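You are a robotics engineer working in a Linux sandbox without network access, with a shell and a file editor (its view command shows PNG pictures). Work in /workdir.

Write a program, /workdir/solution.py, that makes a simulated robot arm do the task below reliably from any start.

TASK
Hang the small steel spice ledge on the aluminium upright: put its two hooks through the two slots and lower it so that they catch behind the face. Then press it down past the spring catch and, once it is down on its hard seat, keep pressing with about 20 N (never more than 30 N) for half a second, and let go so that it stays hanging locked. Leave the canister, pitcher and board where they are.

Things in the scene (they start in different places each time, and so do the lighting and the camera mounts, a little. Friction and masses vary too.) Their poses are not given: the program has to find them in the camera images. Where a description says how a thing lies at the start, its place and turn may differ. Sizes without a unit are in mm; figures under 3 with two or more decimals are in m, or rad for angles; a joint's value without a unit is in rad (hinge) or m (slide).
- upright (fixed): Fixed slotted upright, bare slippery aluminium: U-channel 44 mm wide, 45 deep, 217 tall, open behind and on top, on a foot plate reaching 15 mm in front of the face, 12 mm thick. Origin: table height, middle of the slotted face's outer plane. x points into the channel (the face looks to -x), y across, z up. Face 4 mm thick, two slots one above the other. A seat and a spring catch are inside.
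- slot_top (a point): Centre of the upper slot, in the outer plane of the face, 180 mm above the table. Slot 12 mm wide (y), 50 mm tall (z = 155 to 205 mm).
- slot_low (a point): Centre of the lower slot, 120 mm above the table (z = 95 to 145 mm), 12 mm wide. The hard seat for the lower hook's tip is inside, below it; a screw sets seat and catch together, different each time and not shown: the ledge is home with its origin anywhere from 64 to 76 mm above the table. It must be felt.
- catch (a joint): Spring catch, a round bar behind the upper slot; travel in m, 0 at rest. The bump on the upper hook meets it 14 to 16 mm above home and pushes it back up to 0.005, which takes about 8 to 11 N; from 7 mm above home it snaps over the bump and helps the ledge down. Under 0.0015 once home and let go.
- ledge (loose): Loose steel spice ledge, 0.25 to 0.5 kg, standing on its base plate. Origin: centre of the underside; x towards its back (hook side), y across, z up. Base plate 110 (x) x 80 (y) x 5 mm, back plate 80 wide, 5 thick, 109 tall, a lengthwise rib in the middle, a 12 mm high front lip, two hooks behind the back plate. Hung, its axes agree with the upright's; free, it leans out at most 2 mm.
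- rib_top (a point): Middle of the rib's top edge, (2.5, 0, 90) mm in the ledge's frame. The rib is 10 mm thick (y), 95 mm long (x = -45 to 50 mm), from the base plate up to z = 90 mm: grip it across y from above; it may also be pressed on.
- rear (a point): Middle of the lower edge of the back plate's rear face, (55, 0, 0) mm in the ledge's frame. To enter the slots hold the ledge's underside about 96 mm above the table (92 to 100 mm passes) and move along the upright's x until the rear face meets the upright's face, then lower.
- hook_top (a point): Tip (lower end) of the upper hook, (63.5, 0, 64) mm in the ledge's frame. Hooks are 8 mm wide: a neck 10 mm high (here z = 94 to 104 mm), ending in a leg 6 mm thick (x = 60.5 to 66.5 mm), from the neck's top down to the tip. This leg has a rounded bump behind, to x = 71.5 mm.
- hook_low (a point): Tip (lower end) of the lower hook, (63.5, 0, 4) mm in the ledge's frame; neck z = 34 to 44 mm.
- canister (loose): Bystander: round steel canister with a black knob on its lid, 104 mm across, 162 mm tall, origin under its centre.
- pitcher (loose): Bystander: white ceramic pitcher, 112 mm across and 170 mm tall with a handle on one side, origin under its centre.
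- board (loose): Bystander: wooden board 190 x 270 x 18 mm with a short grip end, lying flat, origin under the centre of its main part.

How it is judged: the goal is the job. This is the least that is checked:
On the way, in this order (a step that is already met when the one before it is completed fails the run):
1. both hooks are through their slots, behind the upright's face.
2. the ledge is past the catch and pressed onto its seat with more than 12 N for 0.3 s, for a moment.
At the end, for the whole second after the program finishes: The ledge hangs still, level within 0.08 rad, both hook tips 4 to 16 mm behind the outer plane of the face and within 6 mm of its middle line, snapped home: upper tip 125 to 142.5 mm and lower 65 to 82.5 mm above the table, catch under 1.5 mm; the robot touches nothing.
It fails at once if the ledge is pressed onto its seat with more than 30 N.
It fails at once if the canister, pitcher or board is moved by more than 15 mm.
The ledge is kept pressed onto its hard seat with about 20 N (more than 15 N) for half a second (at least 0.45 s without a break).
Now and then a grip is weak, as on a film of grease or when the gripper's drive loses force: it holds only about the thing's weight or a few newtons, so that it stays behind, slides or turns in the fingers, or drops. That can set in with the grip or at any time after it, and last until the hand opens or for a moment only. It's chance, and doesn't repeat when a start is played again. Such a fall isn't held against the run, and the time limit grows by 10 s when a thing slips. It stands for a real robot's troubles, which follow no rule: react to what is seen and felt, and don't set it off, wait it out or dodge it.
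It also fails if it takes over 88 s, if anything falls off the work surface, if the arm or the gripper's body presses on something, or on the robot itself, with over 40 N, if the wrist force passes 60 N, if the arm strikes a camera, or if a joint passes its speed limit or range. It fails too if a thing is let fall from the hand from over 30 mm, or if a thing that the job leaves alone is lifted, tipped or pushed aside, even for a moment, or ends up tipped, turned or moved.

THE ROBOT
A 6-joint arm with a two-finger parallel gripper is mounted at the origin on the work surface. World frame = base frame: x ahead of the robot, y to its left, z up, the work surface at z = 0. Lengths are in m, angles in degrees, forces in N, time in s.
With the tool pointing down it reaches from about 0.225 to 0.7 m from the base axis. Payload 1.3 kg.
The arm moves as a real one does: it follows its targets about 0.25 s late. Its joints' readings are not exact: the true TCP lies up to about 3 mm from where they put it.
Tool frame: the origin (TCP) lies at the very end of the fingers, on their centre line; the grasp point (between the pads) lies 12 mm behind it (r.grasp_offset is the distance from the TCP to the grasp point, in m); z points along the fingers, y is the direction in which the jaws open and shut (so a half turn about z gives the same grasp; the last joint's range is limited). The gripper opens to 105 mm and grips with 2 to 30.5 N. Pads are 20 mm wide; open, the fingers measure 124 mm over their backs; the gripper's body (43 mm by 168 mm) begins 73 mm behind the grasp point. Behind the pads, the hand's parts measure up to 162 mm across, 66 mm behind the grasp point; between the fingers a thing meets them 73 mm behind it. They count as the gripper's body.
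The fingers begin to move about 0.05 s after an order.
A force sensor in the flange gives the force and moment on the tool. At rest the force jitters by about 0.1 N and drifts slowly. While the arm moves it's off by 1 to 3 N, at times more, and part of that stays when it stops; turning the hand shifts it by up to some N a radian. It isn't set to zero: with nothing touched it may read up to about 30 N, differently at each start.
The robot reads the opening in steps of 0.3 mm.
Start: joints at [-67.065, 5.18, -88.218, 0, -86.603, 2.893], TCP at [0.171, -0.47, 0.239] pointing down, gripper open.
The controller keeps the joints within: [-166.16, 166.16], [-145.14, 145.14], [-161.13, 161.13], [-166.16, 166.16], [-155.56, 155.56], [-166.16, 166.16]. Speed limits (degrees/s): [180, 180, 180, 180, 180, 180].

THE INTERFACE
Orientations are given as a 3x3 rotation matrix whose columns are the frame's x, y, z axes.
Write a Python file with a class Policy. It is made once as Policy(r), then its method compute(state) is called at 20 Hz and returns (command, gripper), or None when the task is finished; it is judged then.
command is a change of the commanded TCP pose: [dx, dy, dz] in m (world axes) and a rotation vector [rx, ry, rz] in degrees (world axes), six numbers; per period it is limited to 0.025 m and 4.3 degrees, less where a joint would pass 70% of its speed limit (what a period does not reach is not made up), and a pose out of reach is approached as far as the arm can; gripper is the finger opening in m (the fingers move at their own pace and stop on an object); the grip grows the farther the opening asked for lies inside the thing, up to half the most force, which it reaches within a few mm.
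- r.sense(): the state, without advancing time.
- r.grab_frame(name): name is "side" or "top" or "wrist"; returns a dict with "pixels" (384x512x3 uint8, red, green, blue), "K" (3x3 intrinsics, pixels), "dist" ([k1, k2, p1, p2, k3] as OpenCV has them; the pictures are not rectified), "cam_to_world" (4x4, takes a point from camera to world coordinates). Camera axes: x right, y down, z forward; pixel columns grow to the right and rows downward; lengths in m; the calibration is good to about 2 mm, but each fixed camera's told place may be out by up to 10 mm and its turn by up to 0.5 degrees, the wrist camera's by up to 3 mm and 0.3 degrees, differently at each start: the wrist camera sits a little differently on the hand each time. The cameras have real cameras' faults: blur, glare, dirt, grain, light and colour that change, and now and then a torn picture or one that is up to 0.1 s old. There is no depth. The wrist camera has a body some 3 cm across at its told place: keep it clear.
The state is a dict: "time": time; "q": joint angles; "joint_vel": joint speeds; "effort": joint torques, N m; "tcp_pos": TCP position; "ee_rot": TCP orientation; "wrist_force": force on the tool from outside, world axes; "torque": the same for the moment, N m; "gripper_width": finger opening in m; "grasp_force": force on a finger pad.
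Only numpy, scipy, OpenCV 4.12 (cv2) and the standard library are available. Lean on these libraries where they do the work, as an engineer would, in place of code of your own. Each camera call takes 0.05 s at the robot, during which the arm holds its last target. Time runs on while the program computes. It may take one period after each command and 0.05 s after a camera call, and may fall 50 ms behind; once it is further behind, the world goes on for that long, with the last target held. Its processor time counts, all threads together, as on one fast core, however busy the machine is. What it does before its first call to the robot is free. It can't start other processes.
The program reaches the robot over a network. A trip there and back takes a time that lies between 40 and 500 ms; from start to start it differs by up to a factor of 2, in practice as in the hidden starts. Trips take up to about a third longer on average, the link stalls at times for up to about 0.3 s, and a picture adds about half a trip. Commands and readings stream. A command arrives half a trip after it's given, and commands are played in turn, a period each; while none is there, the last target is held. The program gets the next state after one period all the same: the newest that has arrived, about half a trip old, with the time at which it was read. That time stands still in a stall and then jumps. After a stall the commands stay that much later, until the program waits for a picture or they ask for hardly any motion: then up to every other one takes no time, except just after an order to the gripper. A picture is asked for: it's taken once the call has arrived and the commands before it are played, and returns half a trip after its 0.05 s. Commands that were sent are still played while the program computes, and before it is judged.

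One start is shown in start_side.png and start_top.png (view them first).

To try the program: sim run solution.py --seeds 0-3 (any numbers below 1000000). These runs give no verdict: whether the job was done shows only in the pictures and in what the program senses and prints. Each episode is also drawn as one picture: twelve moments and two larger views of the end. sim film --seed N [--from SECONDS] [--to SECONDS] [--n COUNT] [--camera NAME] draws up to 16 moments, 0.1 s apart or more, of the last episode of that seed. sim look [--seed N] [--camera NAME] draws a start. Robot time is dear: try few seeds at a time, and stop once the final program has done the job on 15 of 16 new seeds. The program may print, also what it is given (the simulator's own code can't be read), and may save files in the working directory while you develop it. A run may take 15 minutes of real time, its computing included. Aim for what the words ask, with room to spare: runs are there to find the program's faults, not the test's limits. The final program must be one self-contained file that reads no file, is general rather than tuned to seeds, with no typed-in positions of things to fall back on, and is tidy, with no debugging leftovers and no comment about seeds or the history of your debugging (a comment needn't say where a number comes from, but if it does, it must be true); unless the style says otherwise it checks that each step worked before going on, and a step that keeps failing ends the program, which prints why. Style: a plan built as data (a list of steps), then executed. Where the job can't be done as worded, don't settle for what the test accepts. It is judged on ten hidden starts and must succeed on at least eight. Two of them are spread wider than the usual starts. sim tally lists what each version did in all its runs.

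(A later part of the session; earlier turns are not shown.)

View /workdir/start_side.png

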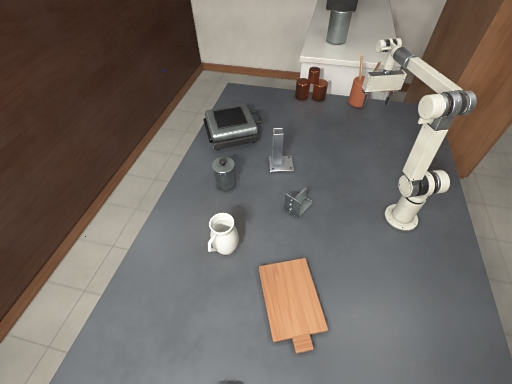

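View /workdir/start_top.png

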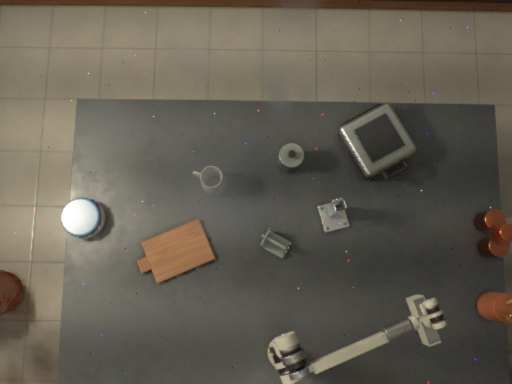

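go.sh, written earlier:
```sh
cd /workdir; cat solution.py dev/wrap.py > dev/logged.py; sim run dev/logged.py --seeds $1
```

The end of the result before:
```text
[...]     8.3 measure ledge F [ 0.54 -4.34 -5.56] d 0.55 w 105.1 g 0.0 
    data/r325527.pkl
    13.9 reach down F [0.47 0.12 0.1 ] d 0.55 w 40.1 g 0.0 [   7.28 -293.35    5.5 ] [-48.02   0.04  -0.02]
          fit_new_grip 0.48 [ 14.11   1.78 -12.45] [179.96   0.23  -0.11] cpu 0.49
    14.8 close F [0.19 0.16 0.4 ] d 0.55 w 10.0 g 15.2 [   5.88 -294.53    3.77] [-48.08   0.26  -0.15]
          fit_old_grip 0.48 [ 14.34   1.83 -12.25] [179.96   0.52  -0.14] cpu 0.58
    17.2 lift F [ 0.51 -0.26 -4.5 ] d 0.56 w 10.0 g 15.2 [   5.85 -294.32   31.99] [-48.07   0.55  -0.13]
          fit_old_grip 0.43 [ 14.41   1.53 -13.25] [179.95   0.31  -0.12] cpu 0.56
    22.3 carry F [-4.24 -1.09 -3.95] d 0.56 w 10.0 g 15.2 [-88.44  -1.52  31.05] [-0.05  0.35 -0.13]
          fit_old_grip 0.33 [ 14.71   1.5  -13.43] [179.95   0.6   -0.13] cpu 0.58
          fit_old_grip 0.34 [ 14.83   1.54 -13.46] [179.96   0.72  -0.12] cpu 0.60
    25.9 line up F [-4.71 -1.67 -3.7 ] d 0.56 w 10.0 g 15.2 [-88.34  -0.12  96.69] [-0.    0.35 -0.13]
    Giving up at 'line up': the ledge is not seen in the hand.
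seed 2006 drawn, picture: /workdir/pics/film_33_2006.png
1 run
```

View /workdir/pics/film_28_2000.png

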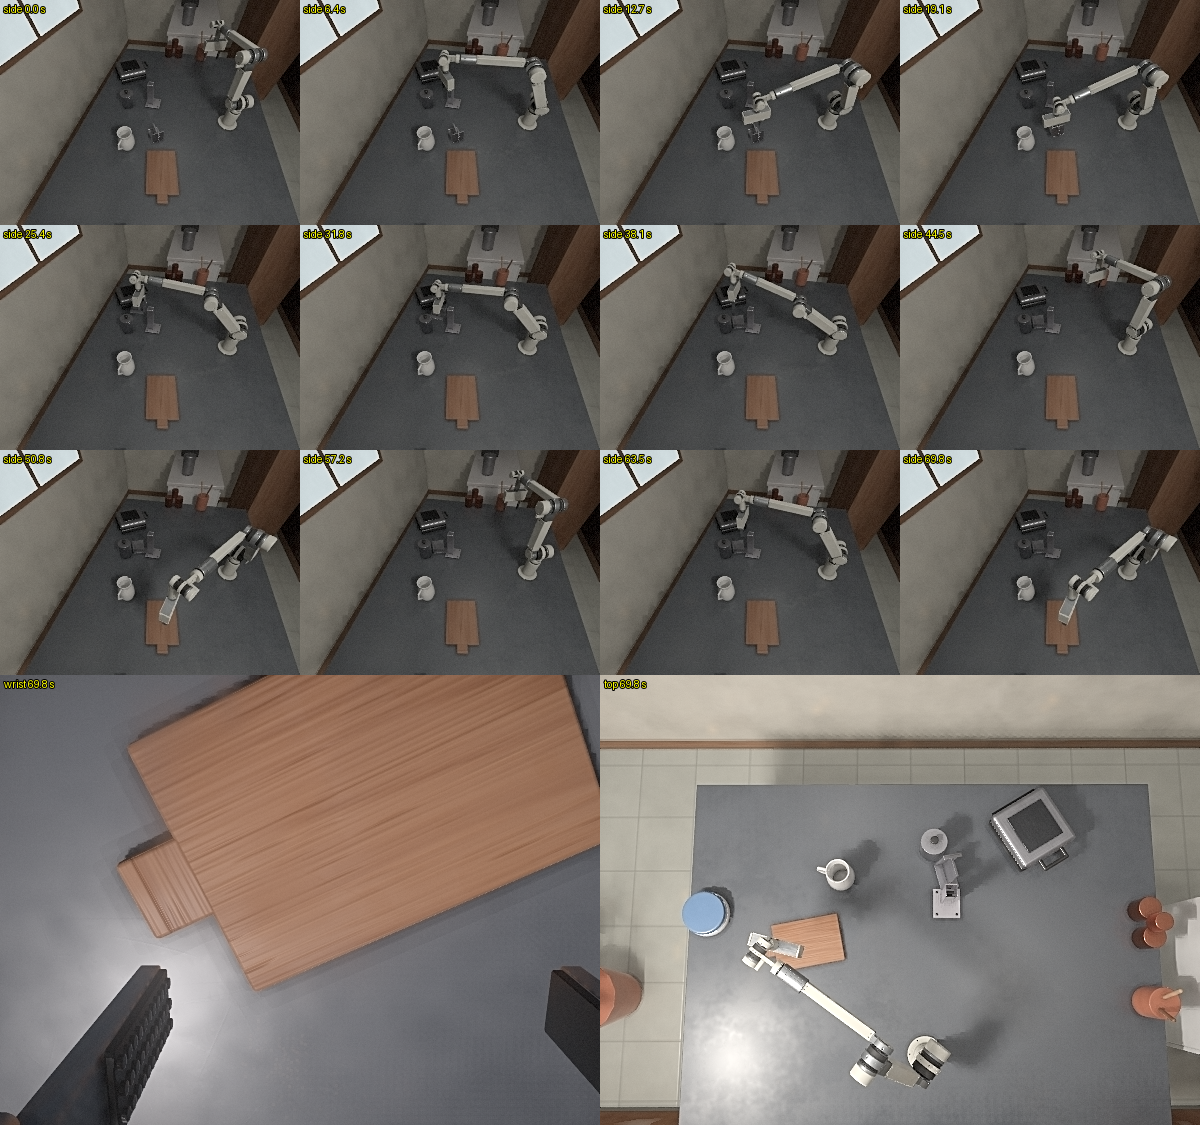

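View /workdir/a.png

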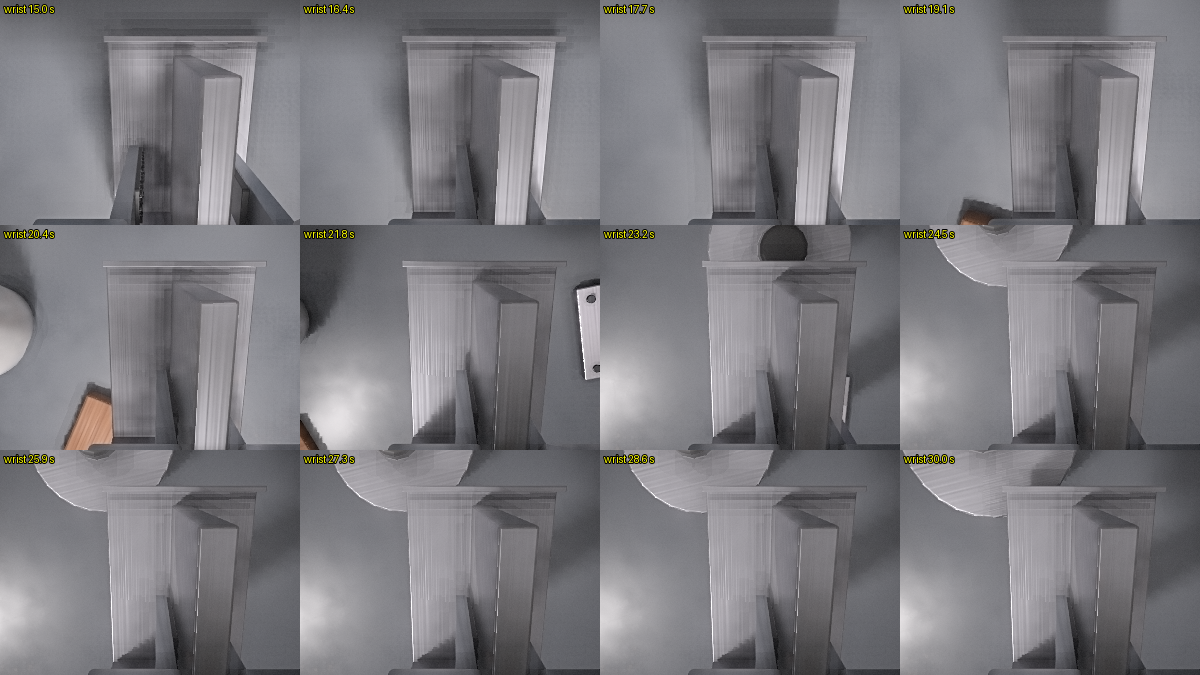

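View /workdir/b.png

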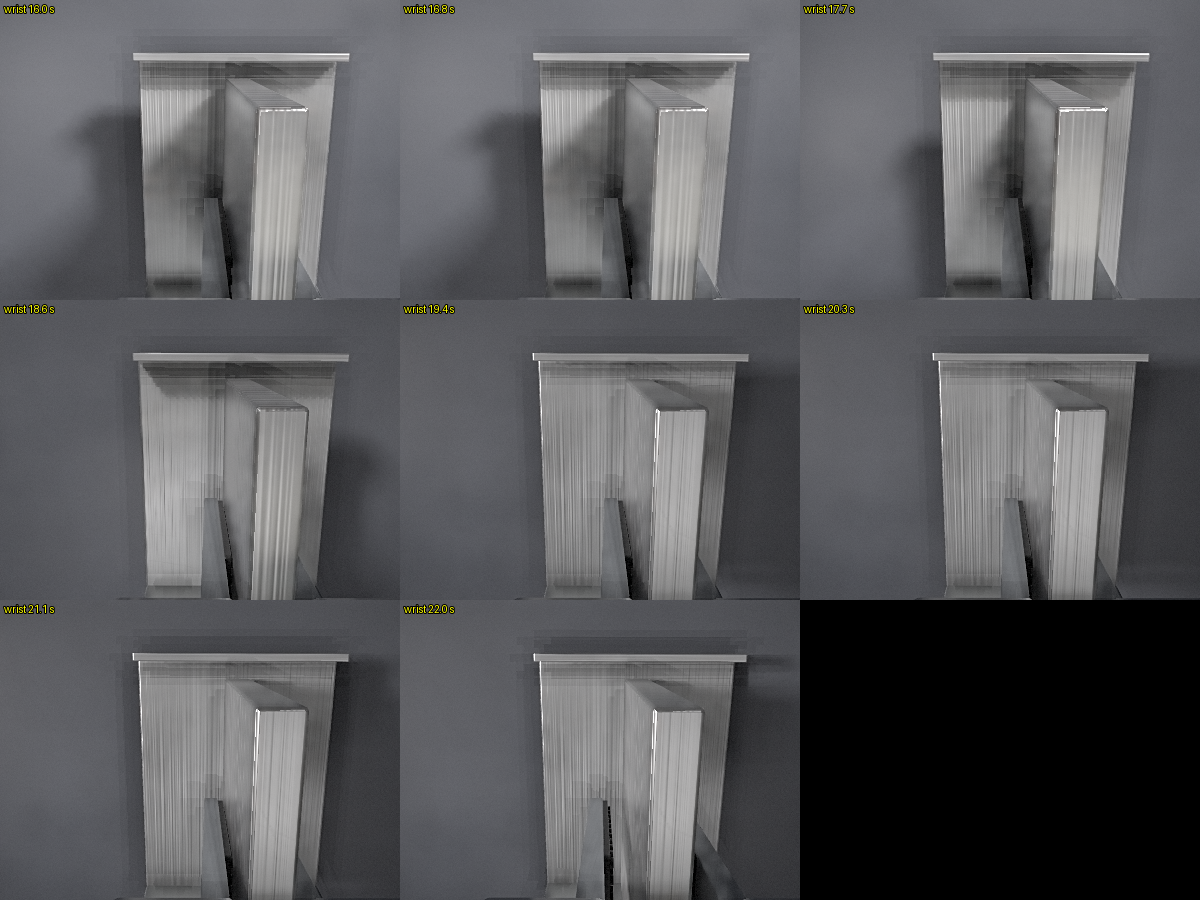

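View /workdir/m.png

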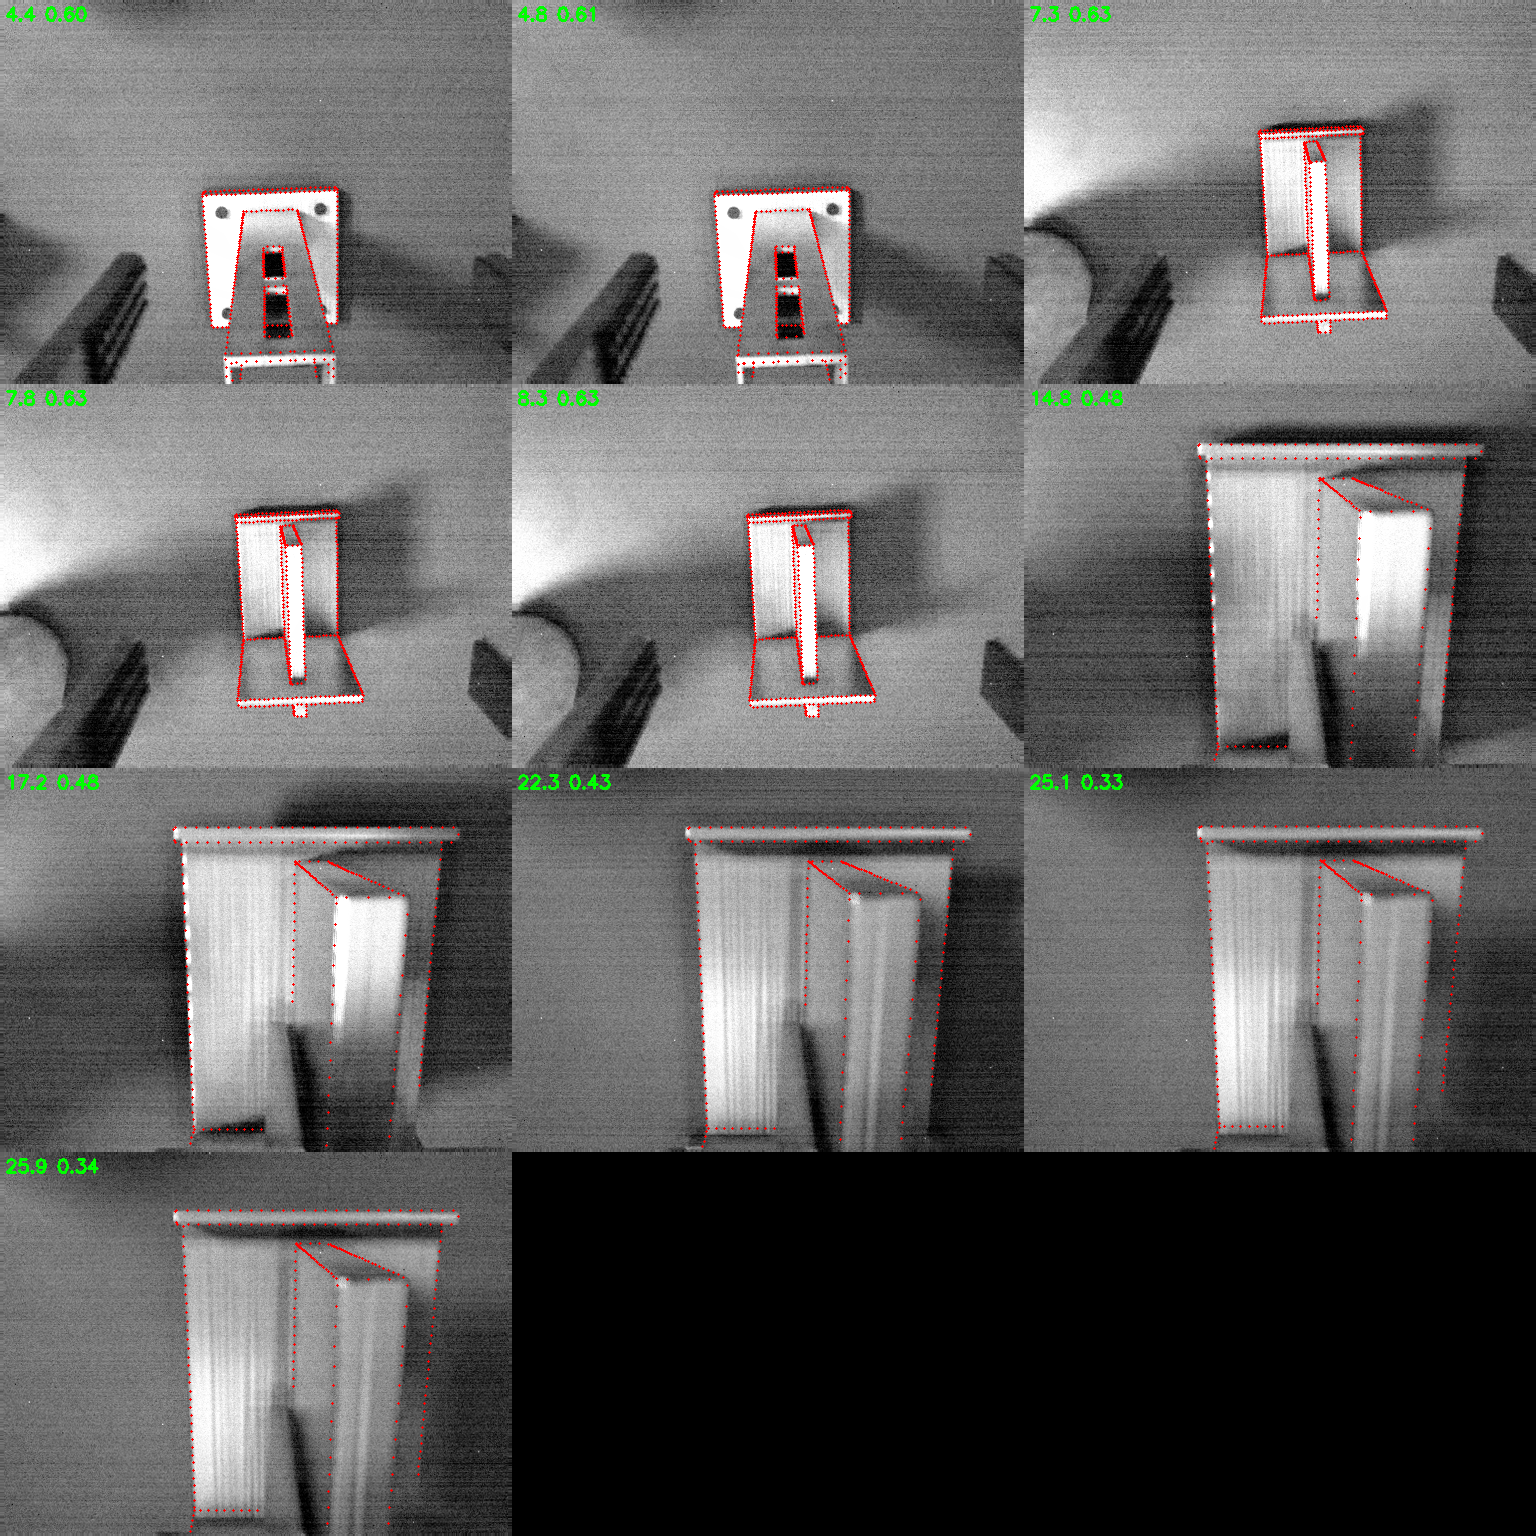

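```bash
cd /workdir; p=$(sim film --seed 2000 --from 30 --to 36 --n 12 --camera wrist | cut -d' ' -f2); cp $p a.png
(cat solution.py dev/wrap.py; cat <<'E'
def _info(job):
    Ui=np.linalg.inv(job.upright)
    print('canister',apply(Ui,[*(job.posts[0].centre+job.top_error),0])*1e3,'err',job.top_error*1e3,'stage',job.stage_x,job.floor_plan(GRIPS[0]).room(job.stage(GRIPS[0])))
    c=job.posts[0].centre+job.top_error
    for tilt in (25,):
        yield from job.go_overhead(np.array([c[0]-.06,c[1]-.03,.24,0,tilt])); job.arm.look()
    LOG['canister']=c
PLAN[2:]=[Step('i',_info,'i',1)]
E
) > dev/short.py; sim run dev/short.py --seeds 2000 | tee o.txt; python3 - <<'E'
import pickle,sys,glob,os
sys.path.insert(0,'.')
from solution import *
n=max(glob.glob('data/r*.pkl'),key=os.path.getmtime);print(n);L=pickle.load(open(n,'rb'));I=[]
for k in(-2,-1):
    v=View([L['frames'][k][1]]);im=cv2.cvtColor(cv2.resize(np.clip(v.grey,0,255).astype(np.uint8),None,fx=1.5,fy=1.5),8);a=np.arange(0,6.28,.08);c=L['canister']
    for q in v.project(np.c_[c[0]+.052*np.cos(a),c[1]+.052*np.sin(a),.14+0*a]): cv2.circle(im,tuple((q*1.5).astype(int)),1,(0,0,255),-1)
    I.append(im)
cv2.imwrite('m.png',np.hstack(I))
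E
```

View /workdir/a.png

View /workdir/m.png

```text
seed 2000: ran (8.84 s, 1.09 s of it while the program computed)
  peaks (forces smoothed over 0.04 s; joint_speed as a share of its limit): {'wrist_N': 0.6, 'joint_speed': 0.27}
  printed:
    0.0 survey F [-4.01  0.96  1.94] d 0.00 w 105.1 g 0.0 
          fit_standing 0.77 [638.62 -91.33  -2.3 ] [-179.88    0.06   -0.01] cpu 0.16
          fit_standing 0.76 [638.55 -91.35  -2.77] [-179.92    0.11   -0.06] cpu 0.16
    5.2 measure upright F [-2.11  0.35  2.2 ] d 0.54 w 105.1 g 0.0 
    canister [-161.93  -51.84    2.53] err [-5.36 -2.51] stage -0.076 -0.02088270031660939
    The ledge hangs locked on the upright.
seed 2000 drawn, picture: /workdir/pics/film_34_2000.png
1 run
data/r304177.pkl
```

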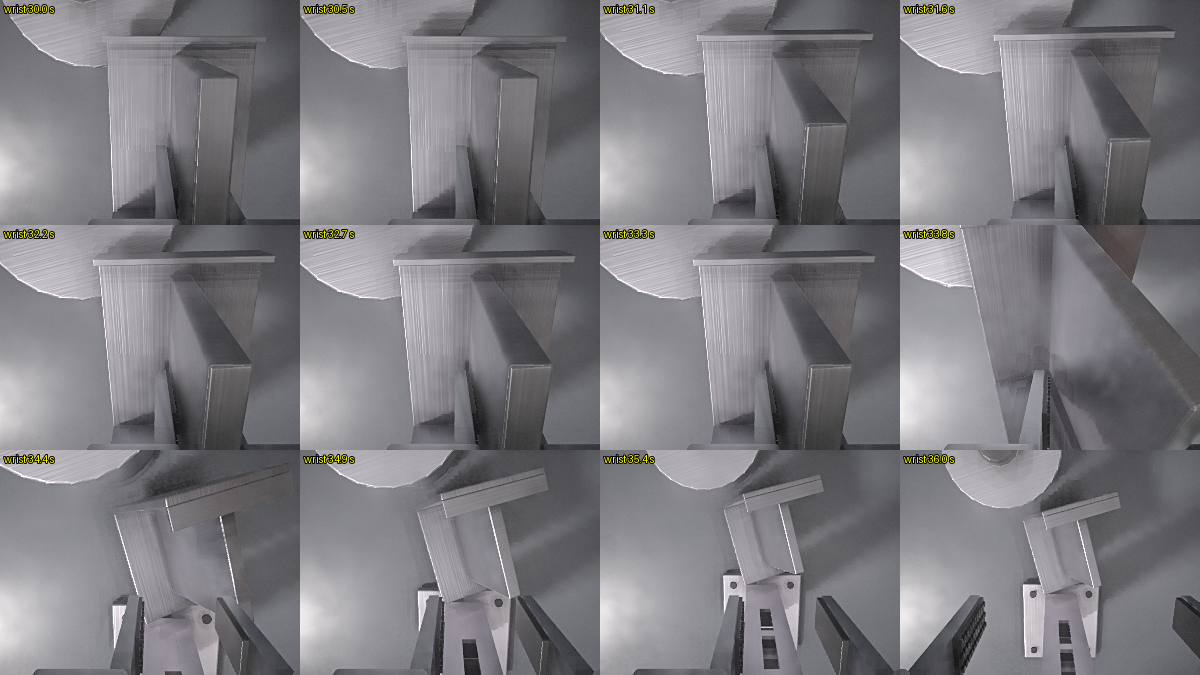

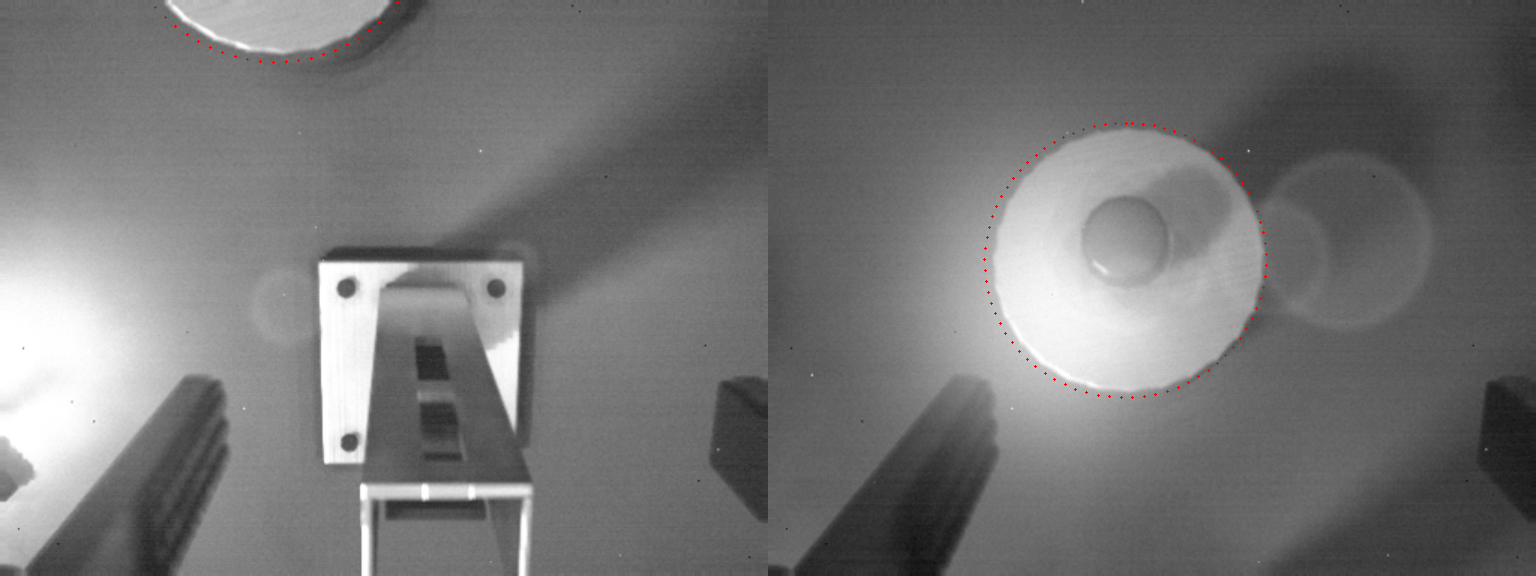

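```bash
cd /workdir; PYTHONPATH=dev python3 - <<'E'
from ed import *
import ed
# vision
rep("GOOD_FIT, SURE_FIT = 0.38, 0.66","FAINT_FIT, GOOD_FIT, SURE_FIT = 0.24, 0.38, 0.66    # faint will do while the fingers feel the rib")
rep("    def score(self, shape, T):","    def score(self, shape, T, blur):")
rep("weight[part], 1.0)[0], 1e-3)","weight[part], blur)[0], 1e-3)")
rep("reaches=(8, 7, 6, 5, 4, 3, 2)):","reaches=(8, 7, 6, 5, 4, 3, 2), blur=1.0):")
rep("return self.score(shape, T), T","return self.score(shape, T, blur), T")
rep("(14, 10, 7, 5, 4))","(14, 10, 7, 5, 4), 1.7)")
rep('''            if score > GOOD_FIT:
                self.held =''','''            if score > (FAINT_FIT if self.has_rib() else GOOD_FIT):
                self.held =''')
rep('''            if not (self.see_held() and self.hooks_through()):
                raise StepFailed("the hooks have come out")''','''            self.see_held()
            if not (self.has_rib() and self.hooks_through()):
                raise StepFailed("the hooks have come out")''')
# force guard
rep('''    def tare(self):
        self.zero = self.zero + self.state''','''    def tare(self, share=1.0):
        self.zero = self.zero + share * self.state''')
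rep('''    def watch_grip(self):
        self.watch_force(22)
''','''    def watch_grip(self):
''')
ed.s=ed.s.replace(", self.watch_grip)",", self.watch_carry)")
rep("    def see_held(",'''    def watch_carry(self):
        """The sensor's offset shifts as the hand turns, so only quick changes count as contact."""
        self.watch_grip()
        self.watch_force()
        self.arm.tare(0.12)

    def see_held(''')
# planner
between("    def __init__(self, upright, posts","        self.flat = ",'''    def __init__(self, upright, posts, board, grip):
        self.posts = posts
''')
between("    def route(self","        axes, first",'''    def route(self, start, goal, may_end=None):
        """Roomy path of hand states, at the start's height and tilt, to the goal; or None.

        Given a test of hand states, it ends instead at a place on the way that passes it.
        """
''')
between("        if park_twist:","            last = cost.argmin()",'''        if may_end:
            cost = np.where(may_end(hands), cost + np.hypot(*(hands[:, :2] - goal[:2]).T), np.inf)
''')
rep("to the slots' height\n","to the slots' height\n        self.swing = 0                      # its turn there, which is taken out on the way in\n        self.entry = None                   # the hand's way into the slots\n")
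between("    def floor_plan","    def hanging_grip",'''    def floor_plan(self, grip, backwards=False, above=0.0, with_upright=True):
        posts = [p._replace(centre=p.centre + self.top_error) for p in self.posts if p.height > above]
        if with_upright:
            walls = np.array([(x, y, 0) for x in (4, 41) for y in (-18, 0, 18)]) * MM
            posts += [Post(p[:2], 6 * MM, 0.217) for p in apply(self.upright, walls)]
        return FloorPlan(self.upright, posts, pose(*self.top_error) @ self.board,
                         grip_pose(grip, backwards))

    def approach(self, x, z, y=0.0):
        """The ledge's pose on its way in; however it is swung, its hooks point at the slots."""
        swing = np.interp(x, (CLEAR_X, HUNG_X - MM), (self.swing, 0))
        return self.upright @ pose(2 * MM, y, z, swing) @ pose(x - 2 * MM)

    def stage(self, grip, z=ENTRY_Z):
        return hand_state(self.approach(self.stage_x, z) @ grip_pose(grip))

    def choose_approach(self):
        """Straight in from beyond the foot plate; from nearer or from one side if that is crowded."""
        grip, options = GRIPS[0], []
        plan, others = self.floor_plan(grip), self.floor_plan(grip, with_upright=False)
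        stages, way_in = np.linspace(STAGE_X, CLEAR_X, 7), np.linspace(CLEAR_X, HUNG_X, 6)

        def hands(xs, z):
            return np.array([hand_state(self.approach(x, z) @ grip_pose(grip)) for x in xs])

        def lack(room):
            return np.maximum(14 - room / MM, 0) ** 2

        for swing in (0, -8, 8, -16, 16, -24, 24):
            self.swing = swing
            at_stage, on_way = plan.room(hands(stages, CARRY_Z)), others.room(hands(way_in, ENTRY_Z))
            merit = -lack(at_stage.max()) - lack(on_way).mean() - (0.4 * swing) ** 2
            merit += 50 * min(on_way.min() / MM, 0)
            options.append((merit, swing, stages[at_stage.argmax()], on_way.min()))
        _, self.swing, self.stage_x, room = best_of(options)
        if room < -6 * MM:      # more than the margins in the outlines can account for
            raise StepFailed("something stands too near the face to hang the ledge without moving it")
        yield from self.arm.wait(PERIOD)

''')
rep("                    self.choose_stage()\n","")
rep('''    Step("measure ledge"''','''    Step("choose approach", Job.choose_approach, "survey", 2),
    Step("measure ledge"''')
rep("    def choose_grip(self):",'''    def parking_route(self, height, twists=(0, MAX_TWIST)):
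        """A way for the ledge, carried at this height, to a bare place where it can be set down."""
        ground = self.floor_plan(self.grip, self.backwards)

        def bare(hands):
            joint = abs(twist(hands))
            return ((ground.room(hands * (1, 1, 0, 1, 1)) > 0.025) & (ground.footing(hands) > 0.01)
                    & (joint >= twists[0]) & (joint < twists[1]))

        plan = self.floor_plan(self.grip, self.backwards, height)
        return plan.route(self.arm.target, self.stage(self.grip), bare)

    def choose_grip(self):''')
between("        hand = hand_state(self.upright @ pose(x, y, z)","        return hand",'''        ledge = self.approach(x, z, y)
        hand = hand_state(ledge @ np.linalg.inv(self.held))
        hand[4] = self.grip.tilt
        hand[:3] += apply(ledge, HOOK_TIPS[0]) - apply(tool_pose(hand) @ self.held, HOOK_TIPS[0])
''')
rep("puts the held ledge here in the upright's frame","puts the held ledge here on its way in")
between("            twists = (50, 130)","        else:\n            path = self.low_route",'''            path = self.parking_route(CARRY_Z, (50, 130) if self.backwards else (0, 140))
''')
rep('''        yield from arm.move(self.hand_for(CLEAR_X, ENTRY_Z, aside), 0.04''','''        self.entry = np.array([self.hand_for(x, ENTRY_Z, aside) for x in np.linspace(CLEAR_X, HUNG_X, 22)])
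        yield from arm.move(self.entry[0], 0.04''')
rep("        flush = arm.shifted(inward * (HUNG_X - CLEAR_X))\n","")
rep("arm.move(flush, 5 * MM","arm.follow(self.entry, 5 * MM")
rep("(arm.target - flush)","(arm.target - self.entry[-1])")
rep("        path = np.vstack([self.target, path])","        path = np.vstack([self.target, *map(reachable, path)])")
rep("self.follow([reachable(h) for h in np.linspace(self.target, hand, 20)], speed, watch)","self.follow(np.linspace(self.target, hand, 20), speed, watch)")
rep('''        arm, inward = self.arm, self.upright[:3, 0]
        yield from self.ease_off()''','''        arm = self.arm
        yield from self.ease_off()''')
between("        depth = (arm.target","        yield from self.check_grip()\n        self.misses",'''        reached = np.linalg.norm((self.entry - arm.target)[:, :2], axis=1).argmin()
        way_out = [*self.entry[reached::-1], self.stage(self.grip)]
        yield from arm.follow(way_out, 0.03, lambda: self.watch_force(30))
''')
between("    def set_down(self","        self.ledge = levelled(arm.tool",'''    def lower_to_table(self, seen):
        arm, ground = self.arm, self.floor_plan(self.grip, self.backwards)
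        drop = apply(arm.tool @ self.held, LEDGE.points)[:, 2].min()
        if drop > 0.02 and min(ground.room(arm.at_height(self.grip.z)), ground.footing(arm.target)) < MM:
            path = self.parking_route(drop - 0.01)
            if path is not None:
                yield from arm.follow(path, 0.12, lambda: None)
                yield from arm.settle(MM)
        floor = max(self.grip.z, arm.target[2] - drop)
        arm.tare()
        with contextlib.suppress(StepFailed):
            if seen and drop > 0.035:
                yield from arm.move(arm.at_height(floor + 0.02), 0.08, self.watch_force)
            yield from arm.move(arm.at_height(floor), 0.025, lambda: self.watch_force(8))
        yield from arm.settle(MM)

    def set_down(self):
        """Stand the ledge on the table and open; grip again at once if it is still at hand."""
        arm = self.arm
        yield from arm.settle(MM)
        seen = self.see_held()
        if self.has_rib():
            yield from self.lower_to_table(seen)
''')
save()
E
sed -i 's/j.choose_stage()/list(j.choose_approach())/; s/p=fp.route(h,j.stage(j.grip),(50,130))/j.arm.target=h;p=j.parking_route(CARRY_Z,(50,130))/; s/j.grip.tilt,j.back/"swing",j.swing,j.grip.tilt,j.back/; s/sorted(glob.glob(.data.r.\.pkl.))\[:5\]/["data\/r%d.pkl"%i for i in (304177,291237,291424,319861,315202)]/' dev/plan_test.py; python3 dev/plan_test.py | grep -v "swing 0 0 False 0.0 low 14"; OMP_NUM_THREADS=1 python3 dev/jit.py
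sed -i 's/^    v.occluders=.*/    v=WristView(L["frames"][k][1],tool,st["gripper_width"])/' dev/refit.py; python3 dev/refit.py data/r325527.pkl; bash dev/go.sh 2000
```

```text
data/r304177.pkl posts 21 stage -76 room -2 swing -24 0 False 0.0 HIGH 2 cpu 0.7 0.1
data/r291237.pkl posts 21 stage -88 room 14 swing 0 0 False 0.0 low 13 cpu 0.6 0.2
  room at recorded knock [8, 0, 14]
data/r291424.pkl posts 21 stage -88 room 12 swing -24 0 False 0.0 low 12 cpu 0.7 0.1
data/r319861.pkl posts 21 stage -88 room 14 swing 8 0 False 0.0 low 6 cpu 0.7 0.1
data/r315202.pkl posts 21 stage -84 room 10 swing 8 0 False 0.0 HIGH 10 cpu 0.7 0.1
6 posts 21 stage -88 room 14 swing 0 8 False 0.0 low 14 cpu 0.7 0.1
17 posts 21 stage -84 room 9 swing 8 0 False 0.0 HIGH 10 cpu 0.7 0.1
22 posts 21 stage -88 room 14 swing 8 0 False 0.0 low 14 cpu 0.7 0.1
24 posts 21 stage -88 room 14 swing 0 0 True 0.0 low 103 cpu 0.7 0.1
25 posts 21 stage -88 room 12 swing -24 0 False 0.0 low 12 cpu 0.7 0.1
26 posts 21 stage -88 room 14 swing 0 0 True 0.0 low 101 cpu 0.6 0.1
31 posts 21 stage -88 room 14 swing 0 0 False 0.016 low -1 cpu 0.6 0.1
32 posts 21 stage -86 room 12 swing 0 0 False 0.0 HIGH 12 cpu 0.7 0.1
33 posts 21 stage -88 room 14 swing 0 0 False 0.0 low 13 cpu 0.6 0.1
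34 posts 21 stage -88 room 14 swing 0 15 False 0.0 low 13 cpu 0.7 0.2
37 posts 21 stage -88 room 14 swing 0 8 False 0.0 low 12 cpu 0.6 0.1
38 posts 21 stage -88 room 14 swing 0 8 False 0.0 low 14 cpu 0.7 0.1
fit_new_grip 2 of 250 std [0.1 0.  0.2 0.3] cpu 0.47
   data/r319861.pkl 47.6 0.83 0.87 [-0.9 -0.1 -0.6 -2.7]
   data/r319861.pkl 47.6 0.83 0.87 [-0.9 -0.1 -0.6 -2.8]
fit_old_grip 2 of 176 std [0.1 0.1 0.2 0.2] cpu 0.06
   data/r319861.pkl 49.6 0.84 0.88 [-0.8 -0.  -0.3 -1.4]
   data/r319861.pkl 51.3 0.83 0.88 [-0.6 -0.1 -0.2 -1.3]
data/r325527.pkl
 U 0.60 [ 558.01 -165.23   -5.07] [175.03  -0.14  -0.09]
 U 0.61 [ 558.07 -165.22   -4.92] [175.01  -0.08  -0.10]
 H 0.60 [ 14.11   1.78 -12.46] [179.96   0.23  -0.10] tip [-49.65   1.71  51.29] wrong [0.00 0.40 0.39]
 H 0.61 [ 14.34   1.83 -12.24] [179.96   0.52  -0.13] tip [-49.74   1.74  51.18] wrong [0.00 0.32 0.37]
 H 0.59 [ 14.42   1.53 -13.24] [179.95   0.32  -0.11] tip [-49.43   1.45  50.40] wrong [0.00 0.23 0.39]
 H 0.49 [ 14.71   1.50 -13.41] [179.95   0.60  -0.12] tip [-49.46   1.43  49.93] wrong [0.00 0.24 0.31]
 H 0.50 [ 14.82   1.54 -13.45] [179.96   0.71  -0.12] tip [-49.47   1.46  49.75] wrong [0.00 0.22 0.31]
seed 2000: ran (48.01 s, 4.6 s of it while the program computed)
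  peaks (forces smoothed over 0.04 s; joint_speed as a share of its limit): {'wrist_N': 16.75, 'joint_speed': 0.42}
  printed:
    0.0 survey F [-4.01  0.96  1.94] d 0.00 w 105.1 g 0.0 
          fit_standing 0.76 [638.63 -91.35  -2.35] [-179.89    0.07    0.02] cpu 0.17
          fit_standing 0.76 [638.58 -91.34  -2.5 ] [-179.92    0.08   -0.05] cpu 0.16
    5.1 measure upright F [-2.1   0.45  2.2 ] d 0.55 w 105.1 g 0.0 
    5.4 choose approach F [-2.2   0.46  2.31] d 0.55 w 105.1 g 0.0 
          fit_standing 0.73 [521.42 214.89  -3.36] [120.25   0.49  -0.15] cpu 0.24
    8.1 measure ledge F [-2.37  1.97  1.95] d 0.56 w 105.1 g 0.0 
    data/r304177.pkl
    15.1 reach down F [0.38 0.63 0.18] d 0.56 w 40.1 g 0.0 [ 116.36 -306.45    2.95] [-59.85   0.04  -0.01]
          fit_new_grip 0.75 [ 13.94   0.05 -13.58] [179.97   0.46  -0.29] cpu 0.50
    15.9 close F [-0.22  0.8   0.94] d 0.55 w 10.0 g 15.2 [ 116.33 -306.55    0.17] [-59.88   0.5   -0.31]
          fit_old_grip 0.74 [ 14.12   0.01 -13.76] [179.99   0.75  -0.31] cpu 0.03
    18.2 lift F [ 0.23  0.85 -4.21] d 0.55 w 10.0 g 15.2 [ 116.4  -306.29   27.93] [-59.86   0.79  -0.3 ]
          fit_old_grip 0.48 [ 14.2    0.18 -12.79] [179.99   0.83  -0.28] cpu 0.61
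    24.9 carry F [-0.59  0.16  0.1 ] d 0.55 w 10.0 g 15.2 [-69.54  31.64 185.94] [-24.01   0.86  -0.28]
          fit_old_grip 0.53 [ 13.94   0.18 -13.42] [179.96   0.69  -0.3 ] cpu 0.59
    29.1 line up F [-0.1  -0.08 -0.12] d 0.55 w 10.0 g 15.2 [-69.96  31.86  96.64] [-24.04   0.73  -0.31]
          fit_old_grip 0.52 [ 13.66   0.46 -12.38] [179.98   0.22  -0.29] cpu 0.59
    34.6 insert F [ 5.67  1.1  -0.97] d 0.55 w 10.0 g 15.2 [-55.97  -0.72  98.99] [ 0.04  0.45 -0.28]
          fit_old_grip 0.50 [ 13.31   0.28 -12.74] [-180.     -0.79   -0.27] cpu 0.61
    43.4 press F [ 1.77  3.42 14.82] d 0.55 w 10.0 g 15.2 [-55.88  -0.6   71.3 ] [ 0.06 -0.58 -0.27]
    44.4 let go F [0.6  0.94 4.09] d 0.55 w 33.5 g 0.0 [-53.28  -0.71  68.73] [ 0.05 -1.03 -0.31]
          fit_standing 0.61 [694.78 -90.98  69.07] [-179.69   -0.61    0.21] cpu 0.05
    46.6 inspect F [0.55 1.38 3.28] d 0.55 w 105.1 g 0.0 [-55.82  -0.53 229.92] [ 0.07 -0.55 -0.27]
    The ledge hangs locked on the upright.
seed 2000 drawn, picture: /workdir/pics/film_35_2000.png
1 run
```

```bash
cd /workdir; python3 dev/tr.py data/r304177.pkl insert 5 0 300; p=$(sim film --seed 2000 --from 26 --to 47 --n 12 --camera wrist | cut -d' ' -f2); cp $p a.png
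```

View /workdir/a.png

```text
insert
29.10 [-57.28  26.23 110.20] [-57.15  26.35 110.05] [0.00 0.00 0.00] My 0.00 tilt -0.03 15.2
29.36 [-57.10  25.46 110.20] [-57.14  26.36 110.02] [ 0.19 -0.09  0.28] My -0.01 tilt -0.03 15.2
29.43 [-56.57  23.37 110.20] [-57.14  26.37 110.03] [ 0.04 -0.11  0.20] My -0.00 tilt -0.03 15.2
29.87 [-55.92  21.19 110.20] [-57.03  26.39 110.02] [-0.30 -0.51  0.02] My 0.01 tilt -0.01 15.2
30.12 [-55.19  19.04 110.20] [-56.52  24.79 108.99] [-0.38 -0.47  0.02] My 0.00 tilt 0.12 15.2
30.37 [-54.37  16.92 110.20] [-55.54  22.16 107.90] [-0.74  0.39 -0.21] My 0.01 tilt 0.22 15.2
30.62 [-53.47  14.84 110.20] [-55.42  20.07 110.13] [-0.78 -0.16  0.10] My 0.01 tilt 0.01 15.2
30.87 [-52.47  12.79 110.20] [-54.67  17.96 110.42] [-0.00 -0.26 -0.03] My 0.01 tilt -0.02 15.2
31.12 [-51.39  10.80 110.20] [-53.86  15.84 110.51] [-1.37  0.39 -0.18] My 0.01 tilt -0.03 15.2
31.36 [-50.22   8.85 110.20] [-52.92  13.86 110.52] [-0.55  0.10 -0.25] My -0.00 tilt -0.03 15.2
31.62 [-48.96   6.96 110.20] [-51.86  11.81 110.54] [-0.60 -0.32  0.23] My -0.01 tilt -0.03 15.2
31.86 [-47.61   5.13 110.20] [-50.77   9.93 110.53] [-0.34 -0.45  0.05] My -0.01 tilt -0.03 15.2
32.11 [-46.18   3.37 110.20] [-49.55   7.98 110.53] [-0.45 -0.39 -0.17] My 0.00 tilt -0.03 15.2
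32.37 [-44.65   1.68 110.20] [-48.22   6.08 110.54] [-0.62 -0.20 -0.31] My -0.01 tilt -0.04 15.2
32.61 [-43.01   0.23 110.20] [-46.88   4.24 110.56] [-1.51  0.20  0.18] My 0.00 tilt -0.04 15.2
32.87 [-41.90  -0.14 110.20] [-45.32   2.49 110.53] [-0.59 -0.16 -0.62] My 0.01 tilt -0.03 15.2
33.12 [-42.09  -0.15 110.20] [-43.76   0.91 110.53] [-0.58 -0.42  0.34] My -0.00 tilt -0.04 15.2
33.37 [-41.43  -0.15 110.20] [-42.34   0.07 110.54] [-0.67 -0.23 -0.09] My -0.01 tilt -0.03 15.2
33.60 [-40.96  -0.15 110.20] [-42.25  -0.10 110.66] [-1.86 -0.28 -0.71] My 0.15 tilt -0.08 15.2
33.87 [-41.42  -0.15 110.20] [-42.25  -0.17 111.10] [-5.11 -0.02 -0.97] My 0.62 tilt -0.20 15.2
34.12 [-41.41  -0.15 110.20] [-42.25  -0.24 111.29] [-5.92  0.03 -0.53] My 0.74 tilt -0.24 15.2
press
35.27 [-41.36  -0.15 108.20] [-42.25  -0.24 111.32] [-5.94  0.17 -0.66] My 0.75 tilt -0.24 15.2
35.61 [-41.36  -0.15 106.07] [-42.27  -0.25 111.32] [-5.82  0.13 -0.60] My 0.69 tilt -0.24 15.2
35.88 [-41.36  -0.15 105.27] [-42.25  -0.24 110.47] [-5.48 -0.11 -0.10] My 0.66 tilt -0.26 15.2
36.12 [-41.36  -0.15 103.30] [-42.26  -0.24 109.27] [-5.74 -0.53  0.31] My 0.63 tilt -0.31 15.2
36.38 [-41.36  -0.15 101.71] [-42.27  -0.23 108.37] [-5.75 -0.61  0.38] My 0.62 tilt -0.34 15.2
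36.62 [-41.36  -0.15 100.36] [-42.27  -0.25 107.20] [-5.33 -1.02  0.22] My 0.61 tilt -0.38 15.2
36.87 [-41.36  -0.15  98.61] [-42.25  -0.25 104.80] [-5.63  0.01  0.90] My 0.76 tilt -0.33 15.2
37.12 [-41.36  -0.15  97.31] [-42.25  -0.25 103.21] [-5.41  0.13  1.04] My 0.71 tilt -0.32 15.2
37.31 [-41.36  -0.15  95.93] [-42.26  -0.25 101.98] [-6.07 -0.13  0.98] My 0.71 tilt -0.32 15.2
37.62 [-41.36  -0.15  94.72] [-42.25  -0.21 100.77] [-4.59 -1.14  2.25] My 0.54 tilt -0.32 15.2
37.88 [-41.36  -0.15  93.42] [-42.56  -0.20  98.85] [-6.56  0.42  2.93] My 0.80 tilt -0.31 15.3
38.12 [-41.36  -0.15  92.54] [-42.68  -0.19  97.91] [-5.62 -0.49  5.70] My 0.57 tilt -0.32 15.2
38.37 [-41.36  -0.15  91.96] [-42.69  -0.15  97.49] [-4.14 -0.56  9.11] My 0.34 tilt -0.34 15.2
38.62 [-41.36  -0.15  91.68] [-42.71  -0.14  97.06] [-2.83 -1.09 11.69] My 0.04 tilt -0.35 15.3
38.88 [-41.36  -0.15  90.84] [-42.67  -0.15  95.83] [-4.32 -0.67  9.73] My 0.29 tilt -0.34 15.3
39.12 [-41.36  -0.15  89.80] [-42.65  -0.18  93.88] [-5.53 -0.82  7.13] My 0.78 tilt -0.31 15.3
39.36 [-41.36  -0.15  88.32] [-42.60  -0.22  90.33] [-10.28  -0.47   2.37] My 1.61 tilt -0.24 15.3
39.62 [-41.36  -0.15  86.32] [-42.53  -0.26  86.89] [-13.53  -0.42  -2.11] My 2.28 tilt -0.19 15.3
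39.87 [-41.36  -0.15  84.34] [-42.48  -0.34  84.21] [-13.96  -0.99  -1.77] My 2.42 tilt -0.15 15.3
40.12 [-41.36  -0.15  83.58] [-42.52  -0.32  84.17] [-10.13  -1.58   3.32] My 1.68 tilt -0.17 15.2
40.36 [-41.36  -0.15  82.74] [-42.51  -0.31  84.12] [-7.34 -1.84  6.81] My 1.22 tilt -0.18 15.2
40.62 [-41.36  -0.15  81.88] [-42.52  -0.29  84.09] [-5.83 -2.02  9.04] My 0.89 tilt -0.19 15.2
40.88 [-41.36  -0.15  81.68] [-42.52  -0.28  84.04] [-4.12 -1.96 11.46] My 0.60 tilt -0.20 15.2
41.12 [-41.36  -0.15  81.31] [-42.54  -0.29  84.01] [-3.13 -2.09 12.95] My 0.41 tilt -0.20 15.2
41.37 [-41.36  -0.15  80.94] [-42.52  -0.29  84.01] [-2.45 -2.28 13.58] My 0.31 tilt -0.20 15.3
41.62 [-41.36  -0.15  80.90] [-42.55  -0.29  84.01] [-1.58 -2.46 14.54] My 0.14 tilt -0.21 15.3
41.86 [-41.36  -0.15  80.70] [-42.53  -0.28  83.99] [-1.33 -2.36 14.93] My 0.09 tilt -0.21 15.3
42.12 [-41.36  -0.15  80.56] [-42.55  -0.28  83.99] [-0.84 -2.45 15.46] My 0.04 tilt -0.21 15.3
42.37 [-41.36  -0.15  80.58] [-42.53  -0.27  84.00] [-0.38 -2.47 15.74] My -0.03 tilt -0.21 15.3
42.62 [-41.38  -0.15  80.66] [-42.52  -0.27  83.98] [-0.25 -2.52 15.77] My -0.04 tilt -0.21 15.3
42.88 [-42.11  -0.22  83.66] [-42.54  -0.28  83.97] [-0.34 -2.56 15.86] My -0.04 tilt -0.21 15.3
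43.12 [-42.55  -0.27  85.50] [-42.55  -0.28  84.00] [-0.34 -2.42 15.86] My -0.03 tilt -0.21 15.3
let go
44.23 [-42.55  -0.27  85.51] [-42.53  -0.28  84.02] [-4.06 -2.00 13.52] My 0.59 tilt -0.21 15.2
inspect
44.47 [-42.55  -0.27  87.41] [-40.03  -0.48  81.48] [-0.67 -0.29  4.20] My -0.04 tilt 0.24 0.0
44.73 [-42.55  -0.27 111.86] [-40.49  -0.41  82.04] [-0.57 -0.49  2.90] My -0.02 tilt 0.17 0.0
44.98 [-42.55  -0.27 149.25] [-41.64  -0.29  95.26] [0.24 0.33 1.92] My -0.02 tilt 0.00 0.0
45.23 [-42.55  -0.27 186.75] [-42.84  -0.18 128.53] [0.57 0.18 2.52] My -0.01 tilt -0.25 0.0
45.48 [-42.55  -0.27 223.54] [-42.97  -0.16 165.34] [ 0.04 -1.48  1.35] My -0.01 tilt -0.27 0.0
45.73 [-42.55  -0.27 241.85] [-43.00  -0.15 203.04] [ 0.07 -2.24  3.82] My 0.01 tilt -0.31 0.0
```

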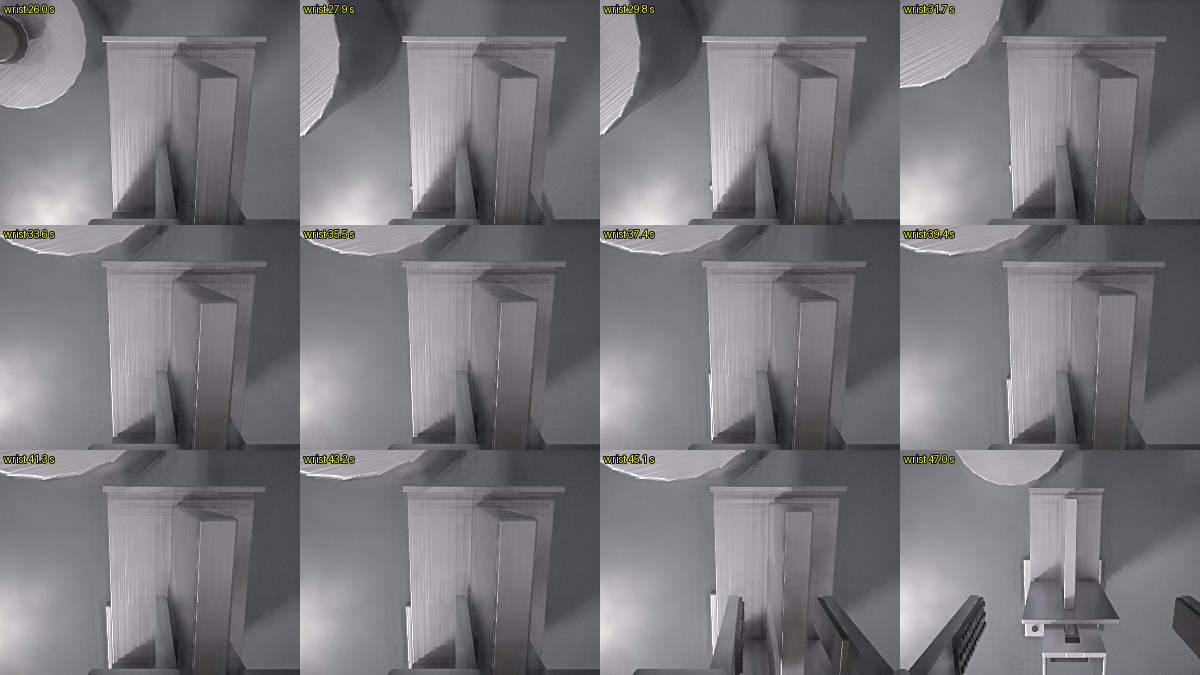

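```bash
cd /workdir; PYTHONPATH=dev python3 - <<'E'
from ed import *
rep("        yield from self.arm.wait(PERIOD)\n","")
rep("(yield from step.action(job))","(yield from step.action(job) or ())")
rep("# An action may return the name of the step to go on with; otherwise the next one follows.","# An action yields the arm's commands, if it has any, and may return the name of the step\n# to go on with; otherwise the next one follows.")
save()
E
sed -i 's/yield from st.action(job))/yield from st.action(job) or ())/' dev/wrap.py
(cat solution.py dev/wrap.py; cat <<'E'
def _bias(job): job.upright=job.upright@pose(y=-0.004)
PLAN.insert(2,Step('bias',_bias,'bias',1))
E
) > dev/miss.py; sim run dev/miss.py --seeds 2006 | grep -v fit_
```

```text
seed 2006: stopped at 98.01 s: out of time (98.01 s, 24.31 s of it while the program computed)
  peaks (forces smoothed over 0.04 s; joint_speed as a share of its limit): {'wrist_N': 12.33, 'joint_speed': 0.44}
  printed:
    0.0 survey F [ 1.13 -3.97 -5.04] d 0.00 w 105.1 g 0.0 
    4.8 measure upright F [-1.63 -4.48 -4.55] d 0.55 w 105.1 g 0.0 
    4.8 choose approach F [-1.63 -4.48 -4.55] d 0.55 w 105.1 g 0.0 
    8.3 measure ledge F [ 0.57 -4.38 -5.47] d 0.54 w 105.1 g 0.0 
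    data/r325527.pkl
    13.9 reach down F [ 0.75  0.04 -0.23] d 0.54 w 40.1 g 0.0 [   7.19 -289.21    5.51] [-48.04   0.04  -0.01]
    14.8 close F [0.48 0.27 0.33] d 0.55 w 10.0 g 15.2 [   5.78 -290.42    3.68] [-48.1    0.36  -0.17]
    17.3 lift F [ 0.73 -0.17 -4.63] d 0.56 w 10.0 g 15.2 [   5.73 -290.19   32.01] [-48.09   0.69  -0.14]
    22.4 carry F [-0.17 -0.26 -0.37] d 0.56 w 10.0 g 15.2 [-88.56  -1.49  31.02] [-0.05  0.68 -0.13]
    27.2 line up F [0.3  0.16 0.2 ] d 0.56 w 10.0 g 15.2 [-76.92  -0.14  97.16] [-0.    0.74 -0.14]
    29.4 insert F [ 9.96 -1.08 -1.22] d 0.55 w 10.0 g 15.2 [-67.97  -0.26  98.58] [ 0.05 -2.89 -0.1 ]
    'insert' failed: the hooks did not go through the slots; going on with 'back out'.
    34.3 back out F [-0.87 -0.18  0.12] d 0.56 w 10.0 g 15.2 [-87.28  -1.57  93.01] [-0.02 -3.02 -0.15]
    'back out' failed: the ledge has slipped in the fingers; going on with 'set down'.
    40.9 set down F [ 0.01 -0.03  0.26] d 0.56 w 40.1 g 0.0 [-86.91  -1.42   5.46] [0.01 0.04 0.  ]
    41.7 close F [-0.03  0.24 -0.27] d 0.56 w 10.0 g 15.3 [-86.97  -3.04   2.43] [ 0.03  0.08 -0.12]
    44.2 lift F [ 0.48 -0.15 -4.45] d 0.56 w 10.0 g 15.2 [-87.37  -3.11  30.63] [ 0.04  0.96 -0.15]
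    45.5 carry F [ 0.24 -0.04 -1.04] d 0.56 w 10.0 g 15.2 [-87.18  -3.01  30.66] [ 0.04  0.9  -0.12]
    50.5 line up F [0.31 0.35 0.33] d 0.56 w 10.0 g 15.2 [-76.98  -0.09  97.25] [-0.    0.84 -0.12]
    52.9 insert F [10.17 -0.87 -1.24] d 0.56 w 10.0 g 15.2 [-67.65  -0.18  98.99] [ 0.06 -3.22 -0.05]
    'insert' failed: the hooks did not go through the slots; going on with 'back out'.
    58.0 back out F [-0.38 -0.42  0.65] d 0.57 w 10.0 g 15.2 [-87.27  -1.48  91.91] [ 0.06 -2.98 -0.15]
    'back out' failed: the ledge has slipped in the fingers; going on with 'set down'.
    64.8 set down F [ 0.06 -0.46  0.72] d 0.57 w 40.1 g 0.0 [-86.54  -0.78   5.46] [0.05 0.03 0.01]
    65.6 close F [ 0.01 -0.7   0.92] d 0.56 w 10.0 g 15.3 [-86.96  -2.42   2.45] [ 0.05  0.22 -0.11]
    67.9 lift F [ 0.19 -1.22 -3.36] d 0.56 w 10.0 g 15.2 [-87.05  -2.5   30.34] [ 0.05  0.69 -0.14]
    69.3 carry F [-0.11 -0.48 -1.02] d 0.56 w 10.0 g 15.2 [-86.9   -2.38  30.58] [ 0.05  0.58 -0.12]
    74.0 line up F [ 0.3  -0.16 -0.07] d 0.56 w 10.0 g 15.2 [-76.74  -0.09  97.02] [-0.    0.59 -0.12]
    76.4 insert F [ 9.95 -1.22 -0.37] d 0.56 w 10.0 g 15.2 [-67.82  -0.23  98.77] [ 0.06 -3.05 -0.07]
    'insert' failed: the hooks did not go through the slots; going on with 'back out'.
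    81.5 back out F [-0.52 -0.26 -0.46] d 0.57 w 10.0 g 15.2 [-87.31  -1.48  92.69] [ 0.04 -3.11 -0.14]
    'back out' failed: the ledge has slipped in the fingers; going on with 'set down'.
    88.3 set down F [-0.48  0.38  2.02] d 0.57 w 40.1 g 0.0 [-86.87  -0.95   5.5 ] [0.04 0.04 0.  ]
    89.0 close F [-0.57 -0.41  2.15] d 0.56 w 10.0 g 15.3 [-87.08  -2.41   2.58] [ 0.09  0.15 -0.08]
    91.5 lift F [-0.09 -0.59 -2.33] d 0.56 w 10.0 g 15.2 [-87.05  -2.59  30.46] [ 0.09  0.58 -0.13]
    92.9 carry F [-0.02 -0.15 -0.46] d 0.56 w 10.0 g 15.2 [-87.26  -2.56  30.58] [ 0.1   0.63 -0.13]
    97.5 line up F [1.06 0.12 0.21] d 0.56 w 10.0 g 15.2 [-76.68  -0.05  96.96] [ 0.    0.53 -0.12]
    97.9 insert F [ 0.   -0.06 -0.23] d 0.56 w 10.0 g 15.2 [-76.5   -0.05  96.88] [ 0.    0.53 -0.12]
seed 2006 drawn, picture: /workdir/pics/film_36_2006.png
1 run
```

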